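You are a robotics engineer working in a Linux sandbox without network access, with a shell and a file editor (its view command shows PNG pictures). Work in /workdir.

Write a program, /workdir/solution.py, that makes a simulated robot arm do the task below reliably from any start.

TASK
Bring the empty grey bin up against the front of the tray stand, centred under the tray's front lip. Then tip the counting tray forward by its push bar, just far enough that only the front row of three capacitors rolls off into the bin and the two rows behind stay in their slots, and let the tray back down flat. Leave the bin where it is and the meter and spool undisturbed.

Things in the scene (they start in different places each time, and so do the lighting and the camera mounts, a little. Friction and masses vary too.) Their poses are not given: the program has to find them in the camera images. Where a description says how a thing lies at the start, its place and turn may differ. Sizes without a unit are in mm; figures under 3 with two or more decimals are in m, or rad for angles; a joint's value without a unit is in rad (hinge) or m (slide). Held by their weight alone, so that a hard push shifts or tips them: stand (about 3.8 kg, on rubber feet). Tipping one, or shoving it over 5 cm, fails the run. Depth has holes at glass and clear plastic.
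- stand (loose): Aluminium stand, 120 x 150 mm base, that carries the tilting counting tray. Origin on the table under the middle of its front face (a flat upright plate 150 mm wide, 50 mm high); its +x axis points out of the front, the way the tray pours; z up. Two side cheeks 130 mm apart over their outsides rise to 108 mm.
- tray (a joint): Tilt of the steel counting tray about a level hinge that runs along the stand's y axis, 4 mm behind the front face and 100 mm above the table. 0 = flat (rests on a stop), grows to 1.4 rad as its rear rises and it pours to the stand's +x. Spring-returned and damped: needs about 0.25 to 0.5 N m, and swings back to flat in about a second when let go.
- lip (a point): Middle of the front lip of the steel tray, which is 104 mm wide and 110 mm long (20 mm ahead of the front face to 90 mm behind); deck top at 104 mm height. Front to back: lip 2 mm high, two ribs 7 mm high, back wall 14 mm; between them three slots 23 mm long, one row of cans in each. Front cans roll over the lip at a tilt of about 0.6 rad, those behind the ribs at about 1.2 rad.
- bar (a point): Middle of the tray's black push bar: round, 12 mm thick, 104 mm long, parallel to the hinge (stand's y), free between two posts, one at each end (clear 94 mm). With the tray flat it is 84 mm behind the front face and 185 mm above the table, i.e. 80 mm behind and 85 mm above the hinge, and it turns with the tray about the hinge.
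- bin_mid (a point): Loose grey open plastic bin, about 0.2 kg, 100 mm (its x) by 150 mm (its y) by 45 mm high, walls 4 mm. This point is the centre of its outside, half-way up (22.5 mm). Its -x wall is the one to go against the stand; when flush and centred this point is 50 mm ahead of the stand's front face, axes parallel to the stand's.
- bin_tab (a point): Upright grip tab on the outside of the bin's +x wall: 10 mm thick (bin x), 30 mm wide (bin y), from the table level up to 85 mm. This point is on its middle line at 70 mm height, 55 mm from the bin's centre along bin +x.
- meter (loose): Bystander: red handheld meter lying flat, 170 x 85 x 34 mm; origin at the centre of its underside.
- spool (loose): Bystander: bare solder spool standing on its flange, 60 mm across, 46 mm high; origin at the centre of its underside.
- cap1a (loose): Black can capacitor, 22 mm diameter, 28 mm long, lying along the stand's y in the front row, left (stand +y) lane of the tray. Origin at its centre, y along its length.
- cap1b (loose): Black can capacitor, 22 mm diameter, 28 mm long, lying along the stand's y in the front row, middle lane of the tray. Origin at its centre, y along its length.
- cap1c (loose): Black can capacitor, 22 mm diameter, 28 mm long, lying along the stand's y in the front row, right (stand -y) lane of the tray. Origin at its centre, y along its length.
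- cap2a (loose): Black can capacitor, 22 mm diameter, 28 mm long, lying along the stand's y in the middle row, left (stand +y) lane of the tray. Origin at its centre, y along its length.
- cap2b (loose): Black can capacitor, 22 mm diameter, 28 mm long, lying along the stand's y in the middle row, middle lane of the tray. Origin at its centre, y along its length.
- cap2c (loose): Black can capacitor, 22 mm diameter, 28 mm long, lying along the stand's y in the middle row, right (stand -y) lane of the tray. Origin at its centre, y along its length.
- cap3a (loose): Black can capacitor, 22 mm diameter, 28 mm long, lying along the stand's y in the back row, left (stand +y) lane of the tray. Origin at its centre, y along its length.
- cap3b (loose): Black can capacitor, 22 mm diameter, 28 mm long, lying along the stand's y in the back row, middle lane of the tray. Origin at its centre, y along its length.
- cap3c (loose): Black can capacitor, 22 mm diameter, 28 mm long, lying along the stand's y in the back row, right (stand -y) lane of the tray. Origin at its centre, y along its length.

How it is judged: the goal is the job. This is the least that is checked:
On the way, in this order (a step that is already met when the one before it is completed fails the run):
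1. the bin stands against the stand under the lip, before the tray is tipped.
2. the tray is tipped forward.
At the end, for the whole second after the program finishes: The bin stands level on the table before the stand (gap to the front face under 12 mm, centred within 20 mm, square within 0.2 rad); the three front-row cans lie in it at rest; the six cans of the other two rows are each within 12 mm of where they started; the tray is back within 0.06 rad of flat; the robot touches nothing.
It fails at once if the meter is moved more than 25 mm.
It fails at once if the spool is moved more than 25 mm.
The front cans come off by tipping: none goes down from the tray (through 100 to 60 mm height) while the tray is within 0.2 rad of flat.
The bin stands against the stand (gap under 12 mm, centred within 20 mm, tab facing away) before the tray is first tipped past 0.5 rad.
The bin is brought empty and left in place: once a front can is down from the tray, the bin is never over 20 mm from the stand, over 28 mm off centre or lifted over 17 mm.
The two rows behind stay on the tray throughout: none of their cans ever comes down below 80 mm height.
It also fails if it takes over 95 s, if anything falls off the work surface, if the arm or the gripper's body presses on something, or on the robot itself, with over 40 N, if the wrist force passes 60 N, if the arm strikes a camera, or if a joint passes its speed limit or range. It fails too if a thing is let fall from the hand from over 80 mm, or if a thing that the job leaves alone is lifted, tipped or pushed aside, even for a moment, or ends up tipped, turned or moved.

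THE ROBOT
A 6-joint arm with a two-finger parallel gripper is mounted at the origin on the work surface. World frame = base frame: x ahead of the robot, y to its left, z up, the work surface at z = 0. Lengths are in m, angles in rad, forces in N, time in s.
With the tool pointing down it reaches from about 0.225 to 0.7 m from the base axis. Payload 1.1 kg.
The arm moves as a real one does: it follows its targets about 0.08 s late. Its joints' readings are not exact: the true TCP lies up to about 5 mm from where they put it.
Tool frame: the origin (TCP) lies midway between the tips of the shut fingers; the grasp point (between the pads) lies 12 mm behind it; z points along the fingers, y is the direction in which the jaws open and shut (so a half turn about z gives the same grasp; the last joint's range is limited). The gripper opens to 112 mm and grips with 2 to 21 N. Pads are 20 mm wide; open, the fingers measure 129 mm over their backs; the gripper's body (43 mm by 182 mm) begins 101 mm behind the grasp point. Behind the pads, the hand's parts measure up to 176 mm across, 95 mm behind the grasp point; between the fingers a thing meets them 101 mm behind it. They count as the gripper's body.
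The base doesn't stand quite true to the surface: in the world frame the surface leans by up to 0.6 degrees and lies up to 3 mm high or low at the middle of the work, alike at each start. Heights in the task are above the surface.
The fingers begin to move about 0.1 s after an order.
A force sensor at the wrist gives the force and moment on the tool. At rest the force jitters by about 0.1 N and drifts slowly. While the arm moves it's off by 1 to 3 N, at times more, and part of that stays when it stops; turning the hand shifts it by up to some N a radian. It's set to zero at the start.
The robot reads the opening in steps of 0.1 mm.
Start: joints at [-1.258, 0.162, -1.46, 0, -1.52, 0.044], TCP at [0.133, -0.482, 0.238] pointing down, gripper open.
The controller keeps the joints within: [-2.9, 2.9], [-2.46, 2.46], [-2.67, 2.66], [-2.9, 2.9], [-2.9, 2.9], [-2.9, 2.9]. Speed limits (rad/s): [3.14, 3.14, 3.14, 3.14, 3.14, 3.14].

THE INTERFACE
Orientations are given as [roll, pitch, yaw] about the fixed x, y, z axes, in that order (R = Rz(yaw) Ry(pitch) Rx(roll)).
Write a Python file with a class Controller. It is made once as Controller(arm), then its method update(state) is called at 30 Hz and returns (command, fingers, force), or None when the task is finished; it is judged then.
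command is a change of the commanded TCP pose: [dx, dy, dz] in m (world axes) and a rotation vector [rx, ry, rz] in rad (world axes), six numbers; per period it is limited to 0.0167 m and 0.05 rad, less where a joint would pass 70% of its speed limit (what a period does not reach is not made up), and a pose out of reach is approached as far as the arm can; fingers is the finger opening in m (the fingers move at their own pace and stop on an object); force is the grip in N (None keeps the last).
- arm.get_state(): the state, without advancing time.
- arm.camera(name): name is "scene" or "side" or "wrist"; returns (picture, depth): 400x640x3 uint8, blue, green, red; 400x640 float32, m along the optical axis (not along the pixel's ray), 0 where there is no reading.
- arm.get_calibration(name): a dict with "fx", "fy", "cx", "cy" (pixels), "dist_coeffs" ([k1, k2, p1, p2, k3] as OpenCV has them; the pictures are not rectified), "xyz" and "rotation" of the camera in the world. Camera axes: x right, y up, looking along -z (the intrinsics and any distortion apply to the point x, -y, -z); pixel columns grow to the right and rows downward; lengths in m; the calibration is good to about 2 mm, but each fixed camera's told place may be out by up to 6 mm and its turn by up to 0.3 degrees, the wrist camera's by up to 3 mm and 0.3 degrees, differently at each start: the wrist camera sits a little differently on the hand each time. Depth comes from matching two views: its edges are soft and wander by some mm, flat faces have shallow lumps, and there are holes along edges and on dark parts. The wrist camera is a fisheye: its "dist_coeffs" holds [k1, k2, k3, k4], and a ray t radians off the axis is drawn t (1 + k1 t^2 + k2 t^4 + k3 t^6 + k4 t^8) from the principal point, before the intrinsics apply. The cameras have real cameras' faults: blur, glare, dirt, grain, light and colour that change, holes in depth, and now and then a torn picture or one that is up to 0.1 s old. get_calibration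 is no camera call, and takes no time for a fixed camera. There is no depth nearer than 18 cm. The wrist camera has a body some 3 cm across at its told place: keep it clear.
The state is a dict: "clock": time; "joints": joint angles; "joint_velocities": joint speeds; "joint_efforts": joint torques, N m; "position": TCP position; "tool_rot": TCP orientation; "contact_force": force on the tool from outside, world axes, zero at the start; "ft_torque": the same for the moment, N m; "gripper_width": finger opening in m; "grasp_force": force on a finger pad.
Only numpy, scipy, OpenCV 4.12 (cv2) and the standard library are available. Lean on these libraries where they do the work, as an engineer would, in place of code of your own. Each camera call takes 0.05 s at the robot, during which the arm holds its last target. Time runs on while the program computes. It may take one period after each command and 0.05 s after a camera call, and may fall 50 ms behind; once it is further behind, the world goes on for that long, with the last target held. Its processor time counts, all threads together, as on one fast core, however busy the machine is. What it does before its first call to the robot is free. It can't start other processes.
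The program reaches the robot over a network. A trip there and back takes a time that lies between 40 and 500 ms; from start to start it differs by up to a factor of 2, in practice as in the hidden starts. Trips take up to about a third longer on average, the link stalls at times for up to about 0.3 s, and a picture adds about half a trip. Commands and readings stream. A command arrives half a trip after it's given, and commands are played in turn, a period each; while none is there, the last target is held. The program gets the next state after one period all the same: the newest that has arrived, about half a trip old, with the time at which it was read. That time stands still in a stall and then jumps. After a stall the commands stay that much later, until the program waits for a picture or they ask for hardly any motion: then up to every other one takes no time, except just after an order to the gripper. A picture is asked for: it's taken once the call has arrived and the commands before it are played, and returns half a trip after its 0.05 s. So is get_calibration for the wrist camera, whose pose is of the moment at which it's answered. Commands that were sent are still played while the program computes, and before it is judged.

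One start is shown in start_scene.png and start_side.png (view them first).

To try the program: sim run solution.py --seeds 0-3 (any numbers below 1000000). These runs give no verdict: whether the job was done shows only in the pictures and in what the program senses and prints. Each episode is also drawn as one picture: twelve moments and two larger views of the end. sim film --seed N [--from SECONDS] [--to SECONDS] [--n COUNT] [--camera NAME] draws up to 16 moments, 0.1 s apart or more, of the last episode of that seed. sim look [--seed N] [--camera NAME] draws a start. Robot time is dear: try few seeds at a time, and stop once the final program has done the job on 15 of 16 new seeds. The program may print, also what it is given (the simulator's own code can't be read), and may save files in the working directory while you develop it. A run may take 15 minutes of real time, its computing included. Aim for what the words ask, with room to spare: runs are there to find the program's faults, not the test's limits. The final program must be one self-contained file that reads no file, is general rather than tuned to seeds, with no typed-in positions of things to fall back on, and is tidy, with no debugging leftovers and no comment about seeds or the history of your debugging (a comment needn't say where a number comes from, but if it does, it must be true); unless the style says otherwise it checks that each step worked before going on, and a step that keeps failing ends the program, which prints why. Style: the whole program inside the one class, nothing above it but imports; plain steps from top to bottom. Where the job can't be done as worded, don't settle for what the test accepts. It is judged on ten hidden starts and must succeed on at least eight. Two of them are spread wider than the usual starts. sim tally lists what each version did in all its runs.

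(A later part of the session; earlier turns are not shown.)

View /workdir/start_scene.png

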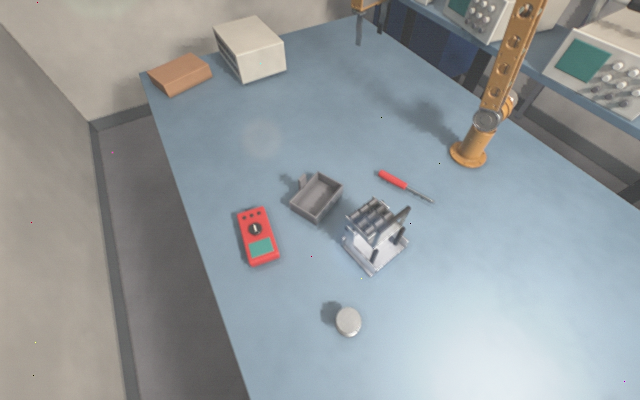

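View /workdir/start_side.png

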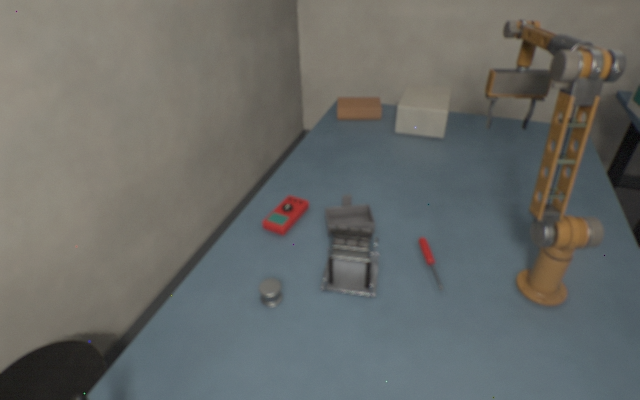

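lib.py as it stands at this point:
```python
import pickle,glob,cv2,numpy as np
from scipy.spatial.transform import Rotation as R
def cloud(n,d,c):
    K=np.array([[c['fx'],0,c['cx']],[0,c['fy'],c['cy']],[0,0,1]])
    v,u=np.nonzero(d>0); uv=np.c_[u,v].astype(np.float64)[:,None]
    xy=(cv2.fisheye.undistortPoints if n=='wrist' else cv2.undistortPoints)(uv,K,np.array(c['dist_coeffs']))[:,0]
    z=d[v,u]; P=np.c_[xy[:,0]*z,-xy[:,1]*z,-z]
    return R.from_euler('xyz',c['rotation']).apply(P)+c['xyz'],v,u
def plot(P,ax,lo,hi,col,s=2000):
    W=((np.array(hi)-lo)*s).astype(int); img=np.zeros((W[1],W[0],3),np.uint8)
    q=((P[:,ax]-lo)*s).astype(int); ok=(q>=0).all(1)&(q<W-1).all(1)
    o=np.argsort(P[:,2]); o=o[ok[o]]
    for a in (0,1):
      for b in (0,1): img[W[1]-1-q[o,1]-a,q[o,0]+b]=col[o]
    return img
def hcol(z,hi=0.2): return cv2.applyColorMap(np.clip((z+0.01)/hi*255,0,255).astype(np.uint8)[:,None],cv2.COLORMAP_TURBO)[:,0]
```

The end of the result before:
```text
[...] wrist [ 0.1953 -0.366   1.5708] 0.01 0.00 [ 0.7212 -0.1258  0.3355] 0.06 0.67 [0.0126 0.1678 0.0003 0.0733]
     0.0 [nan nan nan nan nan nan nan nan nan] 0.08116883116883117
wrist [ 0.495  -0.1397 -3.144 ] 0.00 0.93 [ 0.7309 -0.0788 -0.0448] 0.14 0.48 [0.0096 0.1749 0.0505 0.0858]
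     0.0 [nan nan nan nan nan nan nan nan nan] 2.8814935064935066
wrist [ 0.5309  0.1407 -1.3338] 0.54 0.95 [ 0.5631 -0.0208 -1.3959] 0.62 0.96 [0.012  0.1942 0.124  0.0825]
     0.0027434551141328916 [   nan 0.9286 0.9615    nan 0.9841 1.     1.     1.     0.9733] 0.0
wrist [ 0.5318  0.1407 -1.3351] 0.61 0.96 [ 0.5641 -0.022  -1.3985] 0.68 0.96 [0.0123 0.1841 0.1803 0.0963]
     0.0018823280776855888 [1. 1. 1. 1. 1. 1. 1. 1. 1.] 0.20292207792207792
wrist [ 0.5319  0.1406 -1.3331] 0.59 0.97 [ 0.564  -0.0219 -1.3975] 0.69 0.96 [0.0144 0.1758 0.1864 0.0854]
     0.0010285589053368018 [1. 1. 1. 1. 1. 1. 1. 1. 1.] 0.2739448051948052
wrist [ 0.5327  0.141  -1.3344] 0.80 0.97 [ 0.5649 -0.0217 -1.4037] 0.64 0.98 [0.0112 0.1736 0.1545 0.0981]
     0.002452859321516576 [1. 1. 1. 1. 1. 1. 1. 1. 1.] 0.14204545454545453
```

```bash
cd /workdir; cat > wrap.txt <<'E'


Base = Controller
import pickle, time
np.set_printoptions(precision=4, suppress=True, linewidth=200)
class Rec:
    def __init__(s, arm): s.arm=arm; s.out=[]; s.pend=None
    def get_state(s): return s.arm.get_state()
    def camera(s,n):
        r=s.arm.camera(n); s.pend=(n,)+tuple(r); return r
    def get_calibration(s,n):
        c=s.arm.get_calibration(n)
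        if s.pend: s.out.append(s.pend+(c,s.arm.get_state())); s.pend=None
        return c
class Controller(Base):
    def __init__(s, arm):
        super().__init__(Rec(arm)); s.log=[]; s.ph=''
    def update(s, st):
        r=super().update(st); s.log.append((s.ph,st,s.position.copy()))
        if r is None:
            f='data/r_%d.pkl'%(time.time()*1000%1e9); print(f, 'max q6 %.2f'%max(abs(l[1]['joints'][5]) for l in s.log))
            pickle.dump((s.arm.out,s.log,s.stand,s.bin,s.table),open(f,'wb'))
        return r
    def say(s,*a): print('%5.1f'%s.state['clock'],*a)
    def search(s,*a):
        r=super().search(*a); s.lk=r[1]; return r
    def refine(s,p,m,q):
        r=super().refine(p,m,q); s.say('stand' if m is s.STAND else 'bin',r[0],'%.2f %.2f'%(s.lk,r[1])); return r
    def slot_filling(s,p,t):
        r=super().slot_filling(p,t); s.say('tilt %.3f'%t,np.round(r,2),'cans %.2f'%s.cans_in_bin(p),'F',np.round(s.state['contact_force'],1)); return r
    def settle(s,*a):
        yield from super().settle(*a)
        if s.ph=='dock_bin':
            Rz=Rotation.from_euler('z',-s.stand[2])
            s.say('  dock',np.round(1000*(s.to_local(s.stand,np.array([s.position,s.state['position']]))-[.105,0,0]),1).ravel(),np.round(Rz.apply(s.state['contact_force']),1),'w %.4f'%s.state['gripper_width'])
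for n in ['survey','grasp_tab','dock_bin','reach_behind_bar','pour_front_row','leave_bar']:
    def mk(n):
        def f(s,*a):
            s.ph=n; s.say('--',n); return (yield from getattr(Base,n)(s,*a))
        return f
    setattr(Controller,n,mk(n))
E
cat solution.py wrap.txt > dev.py; sim run dev.py --seeds 1
```

```text
seed 1: ran (37.72 s, 1.29 s of it while the program computed)
  peaks (forces smoothed over 0.04 s; joint_speed as a share of its limit): {'wrist_N': 6.82, 'joint_speed': 0.51}
  printed:
      0.0 stand [ 0.5303  0.1409 -1.3419] 0.67 0.90
      0.0 -- survey
      3.5 stand [ 0.5319  0.1395 -1.3344] 0.70 0.97
      3.5 bin [ 0.563  -0.0233 -1.3987] 0.65 0.97
      3.5 -- grasp_tab
     11.0 -- dock_bin
     13.4   dock [10.  -0.  60.1  8.8  1.3 60.9] [-3.5  1.9 -1.7] w 0.0099
     14.1   dock [10.  -0.  60.1 10.5  0.1 60.3] [-4.   1.5 -1.7] w 0.0099
     14.6   dock [ 7.   0.  60.1  7.2 -0.5 59.1] [-3.8  1.4 -1.8] w 0.0099
     15.0   dock [ 5.5  0.  60.1  7.1 -0.6 59.2] [-3.4  1.6 -1.6] w 0.0099
     15.5   dock [ 4.  -0.  60.1  3.5 -0.  60. ] [-3.3  1.6 -1.5] w 0.0099
     15.9   dock [ 2.5 -0.  60.1  3.5 -0.3 60. ] [-3.8  1.5 -1.8] w 0.0099
     16.4   dock [ 1.   0.  60.1  2.1  0.2 60.2] [-2.6  1.6 -1.5] w 0.0099
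     16.8   dock [-0.5  0.  60.1  1.7  0.6 60.4] [-0.3  1.1 -0.9] w 0.0099
     17.3   dock [-0.5  0.  57.1  1.6  0.7 59.4] [1.3 1.  0.4] w 0.0099
     18.0   dock [-0.5  0.  57.1 -8.8 -0.4 57.8] [-3.6  1.5  0.1] w 0.0448
     18.3   dock [-0.5  0.  57.1 -8.6 -0.7 56.9] [-3.4  1.7  0.1] w 0.0450
     19.2 -- survey
     21.6 stand [ 0.5326  0.1398 -1.3323] 0.68 0.97
     21.6 bin [ 0.5439  0.09   -1.3398] 0.53 0.95
    Bin: gap 1.0 mm, -0.8 mm off centre, skew -0.008 rad
     21.6 -- reach_behind_bar
     26.2 -- pour_front_row
     29.3 tilt 0.599 [0.78 0.75 0.75 0.97 0.91 0.9  1.   1.   1.  ] cans 0.16 F [-1.1  3.2  4. ]
     31.0 tilt 0.677 [0.   0.   0.   0.88 0.93 0.98 1.   1.   1.  ] cans 2.86 F [-0.   2.8  0.1]
    Tray tipped to 0.68 rad
     33.8 -- leave_bar
     35.8 tilt 0.002 [0.   0.   0.   1.   1.   1.   1.   1.   0.93] cans 2.81 F [-0.   0.4  0.1]
     35.8 bin [ 0.5426  0.095  -1.3469] 0.53 0.75
    Bin: gap -4.1 mm, -0.9 mm off centre, skew -0.015 rad
    Done: the front row is in the bin and the tray is flat.
    data/r_217667282.pkl max q6 1.84
seed 1 drawn, picture: /workdir/pics/film_2_1.png
1 run
```

View /workdir/pics/film_2_1.png

```bash
cd /workdir; cat > tr.py <<'E'
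from lib import *
import sys
np.set_printoptions(precision=1,suppress=True,linewidth=200,floatmode='fixed')
out,log,stand,b,tb=pickle.load(open(sys.argv[1],'rb'))
Rz=R.from_euler('z',-stand[2]); o=np.r_[stand[:2],0]
for ph,st,p in log[::int(sys.argv[4])]:
    if float(sys.argv[2])<st['clock']<float(sys.argv[3]):
        print('%.2f'%st['clock'],ph[:5],1000*Rz.apply(p-o),1000*Rz.apply(st['position']-o),Rz.apply(st['contact_force']),'%.1f %.1f'%(st['gripper_width']*1000,st['grasp_force']),1000*np.array(st['joints']))
E
python3 tr.py data/r_217667282.pkl 15.8 19.3 1; python3 tr.py data/r_217667282.pkl 24 35 5
```

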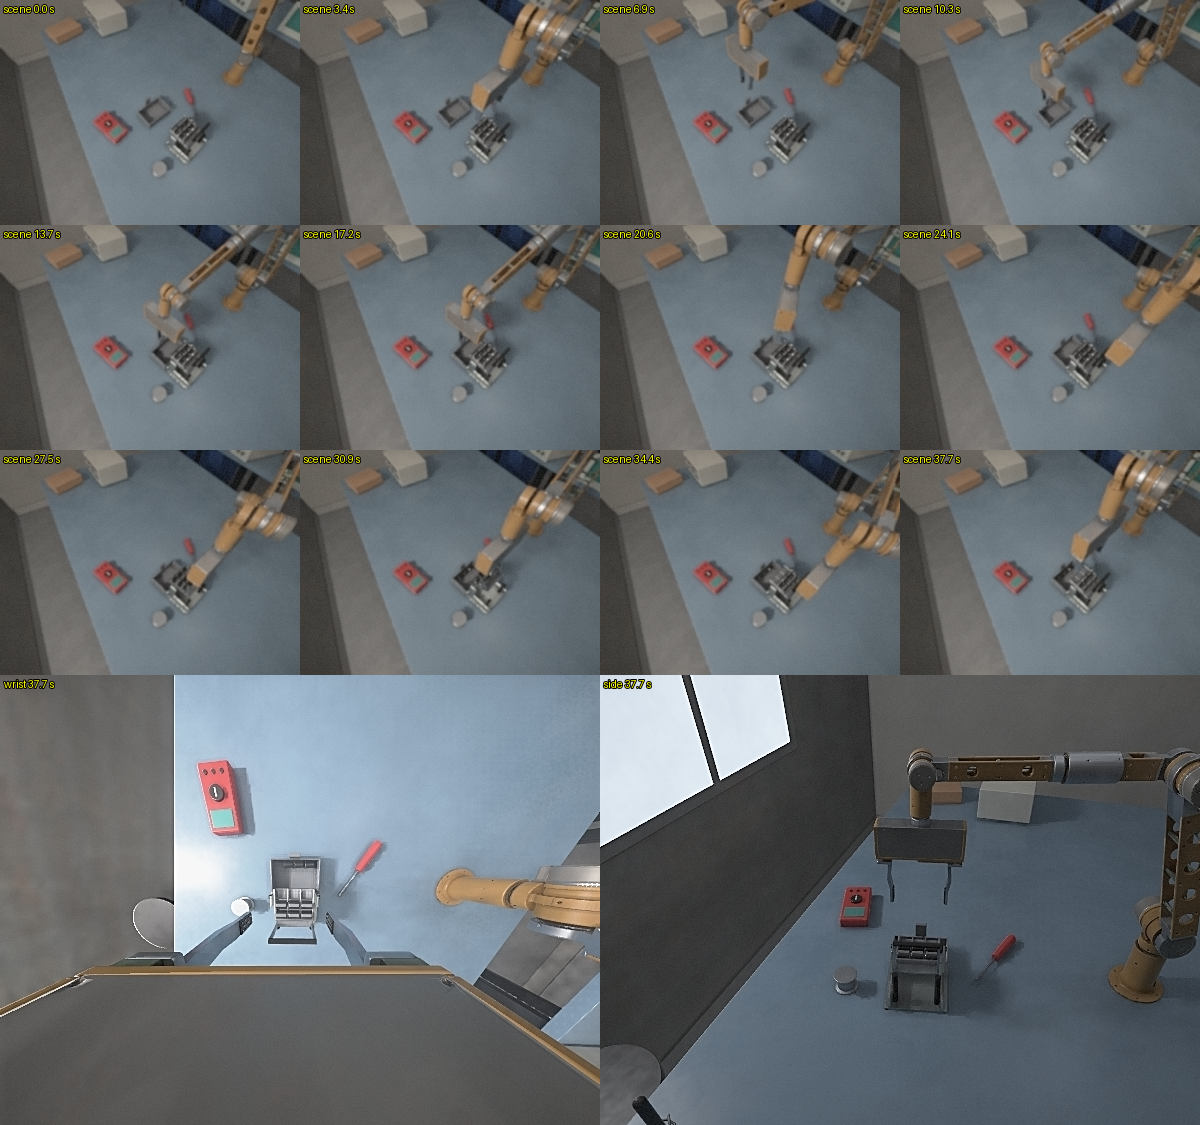

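```text
15.95 dock_ [107.1  -1.0  60.1] [108.7  -1.3  60.0] [-3.6  1.4 -1.7] 9.9 21.0 [  100.1   415.6 -1560.8    -0.2 -1165.4  -125.5]
15.98 dock_ [106.6  -1.0  60.1] [108.8  -1.3  60.0] [-3.7  1.4 -1.7] 9.9 21.0 [   99.9   415.5 -1560.8    -0.2 -1165.4  -125.4]
16.05 dock_ [106.2  -1.0  60.1] [108.9  -1.4  60.0] [-3.6  1.4 -1.7] 9.9 21.0 [   99.8   415.5 -1560.8    -0.3 -1165.4  -125.4]
16.08 dock_ [106.1  -1.0  60.1] [108.8  -1.3  60.0] [-3.4  1.3 -1.7] 9.9 21.0 [  100.0   415.6 -1560.8    -0.2 -1165.4  -125.4]
16.12 dock_ [106.1  -1.0  60.1] [108.6  -1.3  60.0] [-3.6  1.3 -1.8] 9.9 21.0 [  100.2   415.5 -1560.8    -0.2 -1165.3  -125.4]
16.14 dock_ [106.1  -1.0  60.1] [108.5  -1.3  60.0] [-3.5  1.3 -1.8] 9.9 21.0 [  100.4   415.5 -1560.8    -0.2 -1165.3  -125.4]
16.18 dock_ [106.1  -1.0  60.1] [108.3  -1.2  60.0] [-3.5  1.3 -1.6] 9.9 21.0 [  100.7   415.5 -1560.8    -0.2 -1165.3  -125.2]
16.21 dock_ [105.9  -1.0  60.1] [108.0  -1.2  60.0] [-3.4  1.3 -1.7] 9.9 21.0 [  101.3   415.5 -1560.9    -0.2 -1165.2  -124.8]
16.42 dock_ [105.6  -1.0  60.1] [107.2  -0.8  60.2] [-2.7  1.6 -1.5] 9.9 21.0 [  103.9   414.8 -1561.5    -2.0 -1164.1  -123.7]
16.43 dock_ [105.1  -1.0  60.1] [107.1  -0.8  60.2] [-2.7  1.5 -1.3] 9.9 21.0 [  103.9   414.8 -1561.5    -2.1 -1164.1  -123.6]
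16.47 dock_ [104.7  -1.0  60.1] [107.1  -0.8  60.3] [-2.7  1.6 -1.4] 9.9 21.0 [  104.0   414.8 -1561.5    -2.3 -1164.1  -123.5]
16.52 dock_ [104.6  -1.0  60.1] [107.1  -0.8  60.3] [-2.6  1.4 -1.4] 9.9 21.0 [  104.2   414.8 -1561.5    -2.5 -1164.1  -123.3]
16.52 dock_ [104.6  -1.0  60.1] [107.1  -0.8  60.3] [-2.7  1.5 -1.5] 9.9 21.0 [  104.2   414.8 -1561.5    -2.5 -1164.1  -123.3]
16.56 dock_ [104.6  -1.0  60.1] [107.1  -0.8  60.3] [-2.6  1.5 -1.6] 9.9 21.0 [  104.3   414.8 -1561.5    -2.7 -1164.1  -123.2]
16.62 dock_ [104.6  -1.0  60.1] [107.1  -0.8  60.3] [-2.8  1.7 -1.1] 9.9 21.0 [  104.6   414.8 -1561.5    -3.2 -1164.1  -122.9]
16.64 dock_ [104.6  -1.0  59.8] [107.1  -0.7  60.3] [-2.2  1.7 -1.1] 9.9 21.0 [  104.8   414.8 -1561.6    -3.6 -1164.0  -122.6]
16.85 dock_ [104.6  -1.0  59.0] [106.8  -0.4  60.4] [-0.2  1.2 -0.8] 9.9 21.0 [  105.7   414.1 -1562.1    -4.1 -1162.5  -121.8]
16.88 dock_ [104.6  -1.0  58.1] [106.8  -0.4  60.4] [ 0.2  1.2 -0.9] 9.9 21.0 [  105.7   414.1 -1562.1    -3.9 -1162.5  -121.7]
16.92 dock_ [104.6  -1.0  57.4] [106.7  -0.4  60.4] [ 0.3  1.2 -0.7] 9.9 21.0 [  105.6   414.1 -1562.1    -3.8 -1162.5  -121.6]
16.96 dock_ [104.6  -1.0  57.1] [106.7  -0.4  60.4] [ 0.7  1.2 -0.7] 9.9 21.0 [  105.6   414.1 -1562.1    -3.7 -1162.5  -121.5]
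16.98 dock_ [104.6  -1.0  57.1] [106.7  -0.4  60.4] [ 0.8  1.1 -0.6] 9.9 21.0 [  105.6   414.1 -1562.1    -3.6 -1162.5  -121.4]
17.02 dock_ [104.6  -1.0  57.1] [106.7  -0.4  60.4] [ 0.9  1.1 -0.7] 9.9 21.0 [  105.5   414.1 -1562.1    -3.5 -1162.4  -121.4]
17.05 dock_ [104.6  -1.0  57.1] [106.7  -0.4  60.4] [ 1.2  1.2 -0.3] 9.9 21.0 [  105.5   414.0 -1562.3    -3.4 -1162.2  -121.3]
17.08 dock_ [104.6  -1.0  57.1] [106.7  -0.4  60.3] [ 1.5  1.2 -0.1] 9.9 21.0 [  105.4   414.0 -1562.4    -3.3 -1162.0  -121.2]
17.31 dock_ [104.6  -1.0  57.1] [106.7  -0.3  59.4] [1.4 1.2 0.1] 9.9 21.0 [  105.4   414.0 -1564.8    -3.2 -1158.0  -121.2]
17.34 dock_ [104.6  -1.0  57.1] [106.7  -0.3  59.4] [ 1.5  1.0 -0.0] 9.9 21.0 [  105.4   414.0 -1564.8    -3.2 -1158.0  -121.2]
17.36 dock_ [104.6  -1.0  57.1] [106.7  -0.3  59.4] [1.5 1.2 0.4] 9.9 21.0 [  105.4   414.0 -1564.8    -3.2 -1158.0  -121.2]
17.39 dock_ [104.6  -1.0  57.1] [106.7  -0.3  59.4] [1.6 1.2 0.2] 9.9 21.0 [  105.4   414.0 -1564.8    -3.2 -1158.0  -121.2]
17.43 dock_ [104.6  -1.0  57.1] [106.7  -0.3  59.4] [1.4 1.1 0.3] 9.9 21.0 [  105.4   414.0 -1564.8    -3.2 -1158.0  -121.2]
17.48 dock_ [104.6  -1.0  57.1] [106.7  -0.3  59.4] [1.3 1.0 0.3] 9.9 21.0 [  105.4   414.0 -1564.8    -3.2 -1158.0  -121.2]
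17.50 dock_ [104.6  -1.0  57.1] [106.7  -0.3  59.4] [1.4 1.2 0.1] 9.9 21.0 [  105.4   414.0 -1564.8    -3.2 -1158.0  -121.2]
17.52 dock_ [104.6  -1.0  57.1] [106.7  -0.3  59.4] [1.5 1.2 0.1] 9.9 21.0 [  105.4   414.0 -1564.8    -3.2 -1158.0  -121.2]
17.52 dock_ [104.6  -1.0  57.1] [106.7  -0.3  59.4] [1.5 1.2 0.1] 9.9 21.0 [  105.4   414.0 -1564.8    -3.2 -1158.0  -121.2]
17.61 dock_ [104.6  -1.0  57.1] [104.9  -0.1  59.2] [-1.8  0.9 -0.2] 13.7 1.1 [  106.3   414.0 -1564.9     1.3 -1157.8  -116.5]
17.64 dock_ [104.6  -1.0  57.1] [103.2  -0.0  58.9] [-2.5  1.2 -0.6] 17.2 0.6 [  107.5   414.0 -1565.2     5.0 -1157.8  -116.4]
17.66 dock_ [104.6  -1.0  57.1] [102.2   0.0  58.8] [-2.6  1.2 -0.4] 19.2 0.7 [  107.9   414.0 -1565.2     7.4 -1157.9  -116.4]
17.69 dock_ [104.6  -1.0  57.1] [101.0  -0.1  58.8] [-3.8  2.0 -0.3] 23.4 0.0 [  109.2   414.0 -1565.3     9.3 -1158.6  -115.8]
17.74 dock_ [104.6  -1.0  57.1] [99.5 -0.7 58.8] [-4.3  1.9  0.1] 29.9 0.0 [  111.4   414.0 -1565.3     9.6 -1161.3  -116.6]
17.77 dock_ [104.6  -1.0  57.1] [98.6 -1.3 58.8] [-3.7  1.6  0.1] 34.3 0.0 [  112.9   414.0 -1565.3     9.6 -1163.6  -117.0]
18.01 dock_ [104.6  -1.0  57.1] [96.4 -1.4 57.6] [-3.7  1.6 -0.1] 45.0 0.0 [  116.7   415.9 -1565.4     9.9 -1163.9  -119.0]
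18.04 dock_ [104.6  -1.0  57.1] [96.5 -1.4 57.5] [-3.7  1.6 -0.1] 45.0 0.0 [  116.5   416.2 -1565.4     9.9 -1163.9  -119.2]
18.07 dock_ [104.6  -1.0  57.7] [96.5 -1.5 57.3] [-3.8  1.8  0.2] 45.0 0.0 [  116.4   416.4 -1565.4     9.9 -1163.9  -119.3]
18.30 dock_ [104.6  -1.0  59.7] [96.5 -1.7 56.8] [-3.5  1.8  0.1] 45.0 0.0 [  116.5   417.3 -1565.6     9.9 -1163.9  -119.8]
18.33 dock_ [104.6  -1.0  62.7] [96.5 -1.7 56.7] [-3.4  1.7 -0.0] 45.0 0.0 [  116.5   417.4 -1565.7     9.9 -1163.9  -119.8]
18.37 dock_ [104.6  -1.0  66.8] [96.5 -1.7 56.7] [-3.4  1.8  0.3] 45.0 0.0 [  116.5   417.4 -1565.7     9.9 -1163.9  -119.8]
18.41 dock_ [104.6  -1.0  71.9] [96.5 -1.7 56.7] [-3.3  1.6  0.2] 45.0 0.0 [  116.5   417.4 -1565.7     9.9 -1163.9  -119.9]
18.43 dock_ [104.6  -1.0  77.9] [96.5 -1.7 56.7] [-3.4  1.5  0.0] 45.0 0.0 [  116.5   417.4 -1565.8     9.9 -1163.9  -119.9]
18.47 dock_ [104.6  -1.0  84.7] [96.5 -1.7 56.7] [-3.4  1.6  0.3] 45.0 0.0 [  116.5   417.5 -1565.7     9.9 -1163.9  -119.9]
18.50 dock_ [104.6  -1.0  92.1] [96.5 -1.8 56.7] [-3.4  1.5  0.2] 45.0 0.0 [  116.5   417.5 -1565.8     9.9 -1163.9  -119.9]
18.53 dock_ [104.6  -1.0 100.2] [96.5 -1.8 56.7] [-3.5  1.7  0.4] 45.0 0.0 [  116.5   417.5 -1565.7     9.9 -1164.1  -119.9]
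18.57 dock_ [104.6  -1.0 108.7] [96.6 -2.0 56.7] [-3.4  1.4  0.3] 45.0 0.0 [  116.6   417.5 -1565.7     9.2 -1164.8  -119.9]
18.60 dock_ [104.6  -1.0 117.7] [96.8 -2.4 57.0] [-3.7  1.5 -1.0] 45.0 0.0 [  116.6   416.9 -1565.8     8.3 -1166.1  -119.9]
18.64 dock_ [104.6  -1.0 127.0] [97.1 -3.1 59.5] [-3.4  1.8 -0.9] 45.0 0.0 [  116.6   414.3 -1563.2     7.0 -1173.5  -119.9]
18.68 dock_ [104.6  -1.0 136.5] [97.4 -3.8 63.7] [-3.0  1.7 -1.2] 45.0 0.0 [  116.4   410.3 -1558.6     6.0 -1184.5  -119.9]
18.68 dock_ [104.6  -1.0 146.2] [97.5 -4.0 65.0] [-3.2  1.6 -0.8] 45.0 0.0 [  116.3   409.0 -1557.1     5.9 -1187.8  -120.0]
18.72 dock_ [104.6  -1.0 155.9] [97.9 -4.6 70.8] [-2.8  1.4 -0.6] 45.0 0.0 [  115.7   403.5 -1550.3     5.5 -1202.2  -120.0]
18.77 dock_ [104.6  -1.0 165.6] [98.5 -4.8 81.1] [-4.3  1.4 -0.2] 45.0 0.0 [  114.6   394.1 -1538.1     5.3 -1224.5  -119.9]
18.81 dock_ [104.6  -1.0 175.1] [99.0 -4.2 90.5] [-3.6  1.6  0.2] 45.0 0.0 [  113.8   385.9 -1526.4     5.2 -1242.6  -120.0]
18.83 dock_ [104.6  -1.0 184.4] [99.3 -3.8 96.1] [-4.0  1.4  0.2] 45.0 0.0 [  113.3   381.2 -1519.1     5.2 -1253.3  -119.9]
18.87 dock_ [104.6  -1.0 193.4] [ 99.7  -3.3 103.9] [-3.6  1.6  0.3] 45.0 0.0 [  112.7   375.0 -1508.8     5.2 -1268.4  -119.9]
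18.90 dock_ [104.6  -1.0 201.9] [100.0  -2.9 112.4] [-3.0  1.7  0.2] 45.0 0.0 [  112.2   368.5 -1497.0     5.2 -1285.6  -119.9]
18.94 dock_ [104.6  -1.0 210.0] [100.4  -2.6 124.0] [-3.3  1.6 -0.4] 45.0 0.0 [  111.6   360.3 -1480.3     5.2 -1309.4  -120.0]
18.98 dock_ [104.6  -1.0 217.4] [100.7  -2.3 133.6] [-4.5  1.8 -0.1] 45.0 0.0 [  111.2   353.9 -1465.9     5.2 -1329.6  -120.0]
19.00 dock_ [104.6  -1.0 224.2] [100.8  -2.2 141.0] [-4.1  1.4 -0.8] 45.0 0.0 [  110.9   349.4 -1454.6     5.2 -1345.1  -120.0]
19.04 dock_ [104.6  -1.0 230.2] [101.0  -2.1 153.2] [-3.4  1.1 -0.1] 45.0 0.0 [  110.6   342.6 -1434.9     5.2 -1371.4  -120.0]
19.07 dock_ [104.6  -1.0 235.3] [101.1  -2.1 163.0] [-3.1  1.2 -0.3] 45.0 0.0 [  110.4   337.6 -1418.6     5.2 -1392.7  -120.1]
19.11 dock_ [104.6  -1.0 239.4] [101.2  -2.2 172.5] [-3.5  1.4 -0.6] 45.0 0.0 [  110.3   333.3 -1402.0     5.2 -1413.9  -120.1]
19.13 dock_ [104.6  -1.0 242.4] [101.2  -2.3 179.6] [-2.7  1.1 -0.3] 45.0 0.0 [  110.3   330.4 -1389.5     5.2 -1429.5  -120.1]
19.17 dock_ [104.6  -1.0 244.3] [101.1  -2.4 188.6] [-2.7  0.8  0.4] 45.0 0.0 [  110.3   327.1 -1372.8     5.2 -1450.0  -120.1]
19.21 dock_ [104.6  -1.0 245.0] [101.1  -2.5 199.4] [-3.2  1.2  0.3] 45.0 0.0 [  110.3   323.8 -1352.4     5.2 -1474.4  -120.1]
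19.24 surve [104.5  -1.0 245.0] [101.1  -2.7 207.5] [-3.4  2.4  0.4] 45.0 0.0 [  110.3   321.7 -1336.6     5.2 -1492.7  -120.1]
19.27 surve [104.2  -1.0 245.0] [101.0  -2.8 214.9] [-3.3  2.3  0.3] 45.0 0.0 [  110.3   320.1 -1321.7     5.2 -1509.6  -120.1]
19.29 surve [103.7  -1.0 245.0] [101.0  -2.8 218.3] [-3.6  2.0 -0.4] 45.0 0.0 [  110.3   319.5 -1314.6     5.2 -1517.1  -120.1]
24.17 reach [-118.0    0.2  244.2] [-117.6    1.6  244.1] [-0.1  0.2 -0.1] 0.4 0.0 [  504.6   337.4 -1233.3    -0.6 -1568.0  1838.7]
24.33 reach [-118.0    0.0  244.2] [-117.6    1.6  244.1] [-0.0  0.2  0.0] 0.4 0.0 [  504.6   337.4 -1233.3    -0.6 -1568.0  1838.7]
24.50 reach [-118.0    0.0  244.2] [-117.6    0.9  244.1] [-0.1  0.3 -0.2] 0.4 0.0 [  504.6   337.4 -1233.3    -0.1 -1570.1  1838.7]
24.84 reach [-117.7    0.7  238.3] [-117.8    0.7  244.0] [-0.0  0.1  0.1] 0.4 0.0 [  504.9   337.4 -1233.3     0.2 -1570.5  1838.2]
25.02 reach [-117.7    0.6  223.9] [-118.1    0.7  243.5] [0.3 0.3 0.4] 0.4 0.0 [  505.4   337.0 -1235.1     0.1 -1568.4  1838.1]
25.18 reach [-117.8    0.4  205.2] [-118.3    0.4  234.7] [-0.1  0.7  0.6] 0.4 0.0 [  505.8   336.4 -1255.9     0.3 -1548.1  1838.1]
25.35 reach [-117.9    0.2  186.5] [-118.3   -0.2  217.9] [-0.0  0.0 -0.1] 0.4 0.0 [  506.2   336.5 -1294.3     0.3 -1509.5  1838.1]
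25.48 reach [-118.0    0.1  172.2] [-118.4   -0.4  203.7] [0.2 0.1 0.0] 0.4 0.0 [  506.4   337.2 -1325.6     0.3 -1475.5  1838.1]
25.68 reach [-118.0    0.0  166.4] [-118.4   -0.8  181.4] [ 0.2  0.5 -0.3] 0.4 0.0 [  506.6   345.1 -1366.7     0.3 -1428.6  1838.5]
25.84 reach [-112.8   -0.0  166.4] [-118.5   -0.9  170.1] [-0.2  0.5 -0.2] 0.4 0.0 [  506.8   350.5 -1385.8     0.3 -1405.6  1838.8]
26.01 reach [-103.6   -0.0  166.4] [-118.5   -0.9  166.6] [-0.1  0.3  0.1] 0.4 0.0 [  506.7   352.1 -1391.7     0.4 -1398.0  1838.9]
26.17 pour_ [-100.0   -0.0  166.4] [-113.2   -0.9  164.9] [-0.5  0.3 -0.2] 0.4 0.0 [  497.7   351.8 -1396.1     0.4 -1396.5  1828.2]
26.35 pour_ [-98.5   0.0 167.8] [-102.5   -0.8  165.2] [ 0.3  0.2 -0.2] 0.4 0.0 [  479.2   346.1 -1402.9     0.3 -1395.4  1812.0]
26.52 pour_ [-95.2   0.0 170.7] [-98.7  -0.4 166.2] [-0.1  0.3 -0.1] 0.4 0.0 [  472.4   343.3 -1404.2     0.3 -1395.1  1809.2]
26.68 pour_ [-90.3   0.0 174.6] [-99.3  -1.6 167.7] [-0.2  0.2  0.3] 0.4 0.0 [  474.0   340.6 -1404.2     0.3 -1398.8  1804.7]
26.80 pour_ [-84.1  -0.0 178.9] [-97.6  -1.8 168.6] [-1.9 -0.6 -1.2] 0.4 1.0 [  470.3   338.6 -1404.5     1.9 -1400.3  1802.6]
27.02 pour_ [-76.9   0.0 183.3] [-92.4  -1.9 173.6] [-2.7 -0.3 -1.4] 0.4 1.3 [  460.7   334.0 -1398.9     2.7 -1410.7  1791.0]
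27.17 pour_ [-69.3  -0.0 187.2] [-88.8  -1.8 176.5] [-3.5 -0.7 -1.5] 0.4 1.7 [  454.4   331.5 -1395.3     2.8 -1417.2  1784.9]
27.34 pour_ [-61.7  -0.0 190.4] [-81.0  -1.8 182.4] [-4.1 -0.5 -0.7] 0.4 2.0 [  441.2   325.7 -1389.2     2.0 -1429.2  1772.1]
27.52 pour_ [-54.8  -0.0 192.8] [-73.1  -1.7 187.4] [-4.6 -2.4  1.3] 0.4 2.4 [  427.1   320.1 -1385.0     2.0 -1437.8  1758.3]
27.68 pour_ [-49.0  -0.0 194.4] [-65.6  -1.7 191.5] [-4.7 -2.8  2.3] 0.4 2.4 [  413.7   315.3 -1381.7     2.1 -1445.1  1744.9]
27.83 pour_ [-45.2   0.0 195.3] [-59.1  -1.6 194.4] [-5.0 -2.9  2.7] 0.4 2.4 [  402.2   311.7 -1379.5     2.0 -1450.5  1733.4]
28.02 pour_ [-43.8  -0.0 195.6] [-52.1  -1.6 197.2] [-4.8 -3.4  3.6] 0.4 2.3 [  389.9   308.2 -1377.6     1.6 -1455.2  1721.4]
28.18 pour_ [-41.7  -0.0 196.0] [-47.5  -1.5 198.7] [-4.4 -3.4  3.6] 0.4 2.2 [  381.9   306.2 -1376.8     1.0 -1457.5  1713.8]
28.35 pour_ [-37.8  -0.0 196.7] [-44.5  -1.1 199.4] [-3.7 -2.5  3.4] 0.4 1.9 [  376.9   305.4 -1376.3     0.1 -1457.7  1709.5]
28.52 pour_ [-35.7   0.0 197.0] [-42.4  -0.5 199.5] [-4.2 -2.6  4.2] 0.4 2.1 [  373.0   305.3 -1376.1     0.1 -1456.7  1705.1]
28.68 pour_ [-35.7   0.0 197.0] [-38.7   0.4 199.6] [-4.5 -1.9  4.2] 0.4 2.1 [  366.3   305.3 -1375.9    -0.0 -1455.2  1698.5]
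28.85 pour_ [-35.7   0.0 197.0] [-35.8   0.8 199.6] [-3.6 -0.9  3.9] 0.4 1.8 [  361.4   305.4 -1375.9    -0.7 -1454.6  1694.3]
29.02 pour_ [-35.7   0.0 197.0] [-35.6   0.9 199.5] [-3.6 -0.3  4.0] 0.4 1.7 [  361.0   305.4 -1376.1    -0.8 -1454.4  1694.1]
29.82 pour_ [-35.3   0.0 197.0] [-35.6   0.1 197.2] [-3.2  2.2  3.3] 0.4 1.7 [  361.0   307.3 -1378.8    -0.3 -1453.4  1690.8]
29.98 pour_ [-32.1   0.0 197.4] [-35.6  -0.1 197.0] [-3.4  2.4  3.1] 0.4 1.6 [  361.0   307.5 -1379.1    -0.2 -1454.0  1692.4]
30.15 pour_ [-28.4   0.0 197.7] [-35.5  -0.5 196.8] [-3.6  2.4  3.2] 0.4 1.7 [  360.7   307.5 -1379.4     0.2 -1454.9  1691.5]
30.32 pour_ [-27.6   0.0 197.8] [-32.5  -1.1 196.8] [-4.0  1.7  3.9] 0.4 1.9 [  355.1   307.5 -1379.5     0.5 -1457.2  1685.0]
30.48 pour_ [-27.6   0.0 197.8] [-29.0  -1.5 196.5] [-3.6  1.3  3.7] 0.4 1.7 [  348.9   307.4 -1380.2     0.4 -1458.5  1680.2]
30.64 pour_ [-27.6   0.0 197.8] [-28.0  -1.7 196.2] [-3.2  1.2  2.6] 0.4 1.5 [  347.3   307.2 -1381.2     0.3 -1458.2  1679.6]
30.82 pour_ [-27.6   0.0 197.8] [-27.7  -1.8 196.1] [-3.1  1.1  1.1] 0.4 1.4 [  346.7   306.9 -1382.0     0.3 -1457.8  1679.6]
31.57 pour_ [-28.4   0.0 197.7] [-27.2  -1.7 196.4] [-2.4  0.5 -1.7] 0.4 1.2 [  345.9   305.7 -1382.6     0.4 -1457.0  1679.6]
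31.76 pour_ [-31.2   0.0 197.5] [-27.2  -1.7 196.5] [-2.6  0.7 -2.0] 0.4 1.2 [  345.8   305.6 -1382.7     0.4 -1456.9  1679.6]
31.92 pour_ [-35.9  -0.0 197.0] [-27.6  -1.7 196.6] [-2.1  0.4 -2.4] 0.4 1.0 [  346.6   305.6 -1382.4     0.3 -1457.0  1681.8]
32.09 pour_ [-42.0  -0.0 195.9] [-31.6  -1.4 197.4] [-1.8 -0.2 -2.0] 0.4 0.9 [  354.0   305.5 -1380.6    -0.1 -1457.4  1691.0]
32.26 pour_ [-49.2   0.0 194.3] [-37.7  -1.1 197.9] [-1.5 -0.5 -1.5] 0.4 0.8 [  364.9   305.5 -1379.5    -0.2 -1456.0  1702.0]
32.39 pour_ [-57.0  -0.0 192.1] [-43.3  -0.8 197.9] [-1.5  0.2 -1.7] 0.4 0.7 [  375.0   305.8 -1379.2    -0.3 -1453.8  1710.5]
32.59 pour_ [-65.0  -0.0 189.1] [-52.5  -0.7 195.3] [-1.2 -0.2 -1.9] 0.4 0.7 [  391.4   310.4 -1379.2    -0.3 -1450.5  1724.9]
32.76 pour_ [-72.8   0.0 185.5] [-60.5  -0.5 192.9] [-1.6 -0.5 -0.8] 0.4 0.7 [  405.6   314.9 -1379.2    -0.3 -1446.8  1738.4]
32.92 pour_ [-80.0   0.0 181.5] [-68.2  -0.1 189.8] [-1.3 -0.1 -0.6] 0.4 0.7 [  419.1   319.0 -1381.0    -0.3 -1439.9  1751.6]
33.06 pour_ [-86.5   0.0 177.3] [-74.7  -0.1 186.0] [-1.5 -0.6 -0.8] 0.4 0.7 [  430.8   322.8 -1384.9    -0.3 -1432.3  1762.9]
33.26 pour_ [-91.9   0.0 173.3] [-82.8  -0.1 180.5] [-1.3  0.3 -0.6] 0.4 0.7 [  445.0   328.2 -1390.5    -0.3 -1421.1  1777.2]
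33.42 pour_ [-96.0   0.0 170.0] [-88.9  -0.1 176.0] [-1.7 -0.3 -1.5] 0.4 0.7 [  455.6   332.8 -1395.1    -0.3 -1411.9  1787.9]
33.59 pour_ [-98.8  -0.0 167.5] [-94.0   0.1 172.2] [-1.8 -0.2 -1.5] 0.4 0.7 [  464.3   336.8 -1398.7    -0.0 -1403.7  1796.5]
33.75 pour_ [-100.0   -0.0  166.4] [-97.6  -0.1 169.4] [-1.8  0.5 -1.8] 0.4 0.8 [  470.5   339.8 -1401.3     0.1 -1398.6  1802.6]
33.92 leave [-103.6   -0.0  166.4] [-98.8  -0.8 168.3] [-0.1 -0.1  0.2] 0.4 0.0 [  473.3   340.9 -1402.5    -0.6 -1398.5  1806.3]
34.08 leave [-112.8   -0.0  166.4] [-99.7  -1.4 167.1] [0.4 0.2 0.3] 0.4 0.0 [  475.2   342.1 -1403.7    -0.6 -1398.4  1808.5]
34.26 leave [-118.0    0.0  166.4] [-103.9   -2.1  165.0] [ 0.2 -0.5  0.4] 0.4 0.0 [  482.7   346.0 -1403.5    -0.6 -1397.7  1821.0]
34.41 leave [-118.0    0.0  178.7] [-114.5   -2.0  165.2] [-0.3 -0.3 -0.3] 0.4 0.0 [  500.7   350.4 -1397.2    -0.3 -1397.7  1833.4]
34.58 leave [-118.0    0.0  205.7] [-120.3   -1.5  166.9] [0.1 0.1 0.0] 0.4 0.0 [  510.0   352.3 -1390.8     0.5 -1399.5  1838.7]
34.76 leave [-118.0    0.0  232.7] [-120.1   -1.9  184.2] [ 1.0 -0.6 -0.4] 0.4 0.0 [  509.9   348.7 -1355.5     0.5 -1443.9  1839.0]
34.92 leave [-118.0    0.0  245.0] [-120.1   -1.1  212.0] [ 0.4 -0.0  0.4] 0.4 0.0 [  509.5   341.0 -1301.7     0.5 -1502.9  1839.0]
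```

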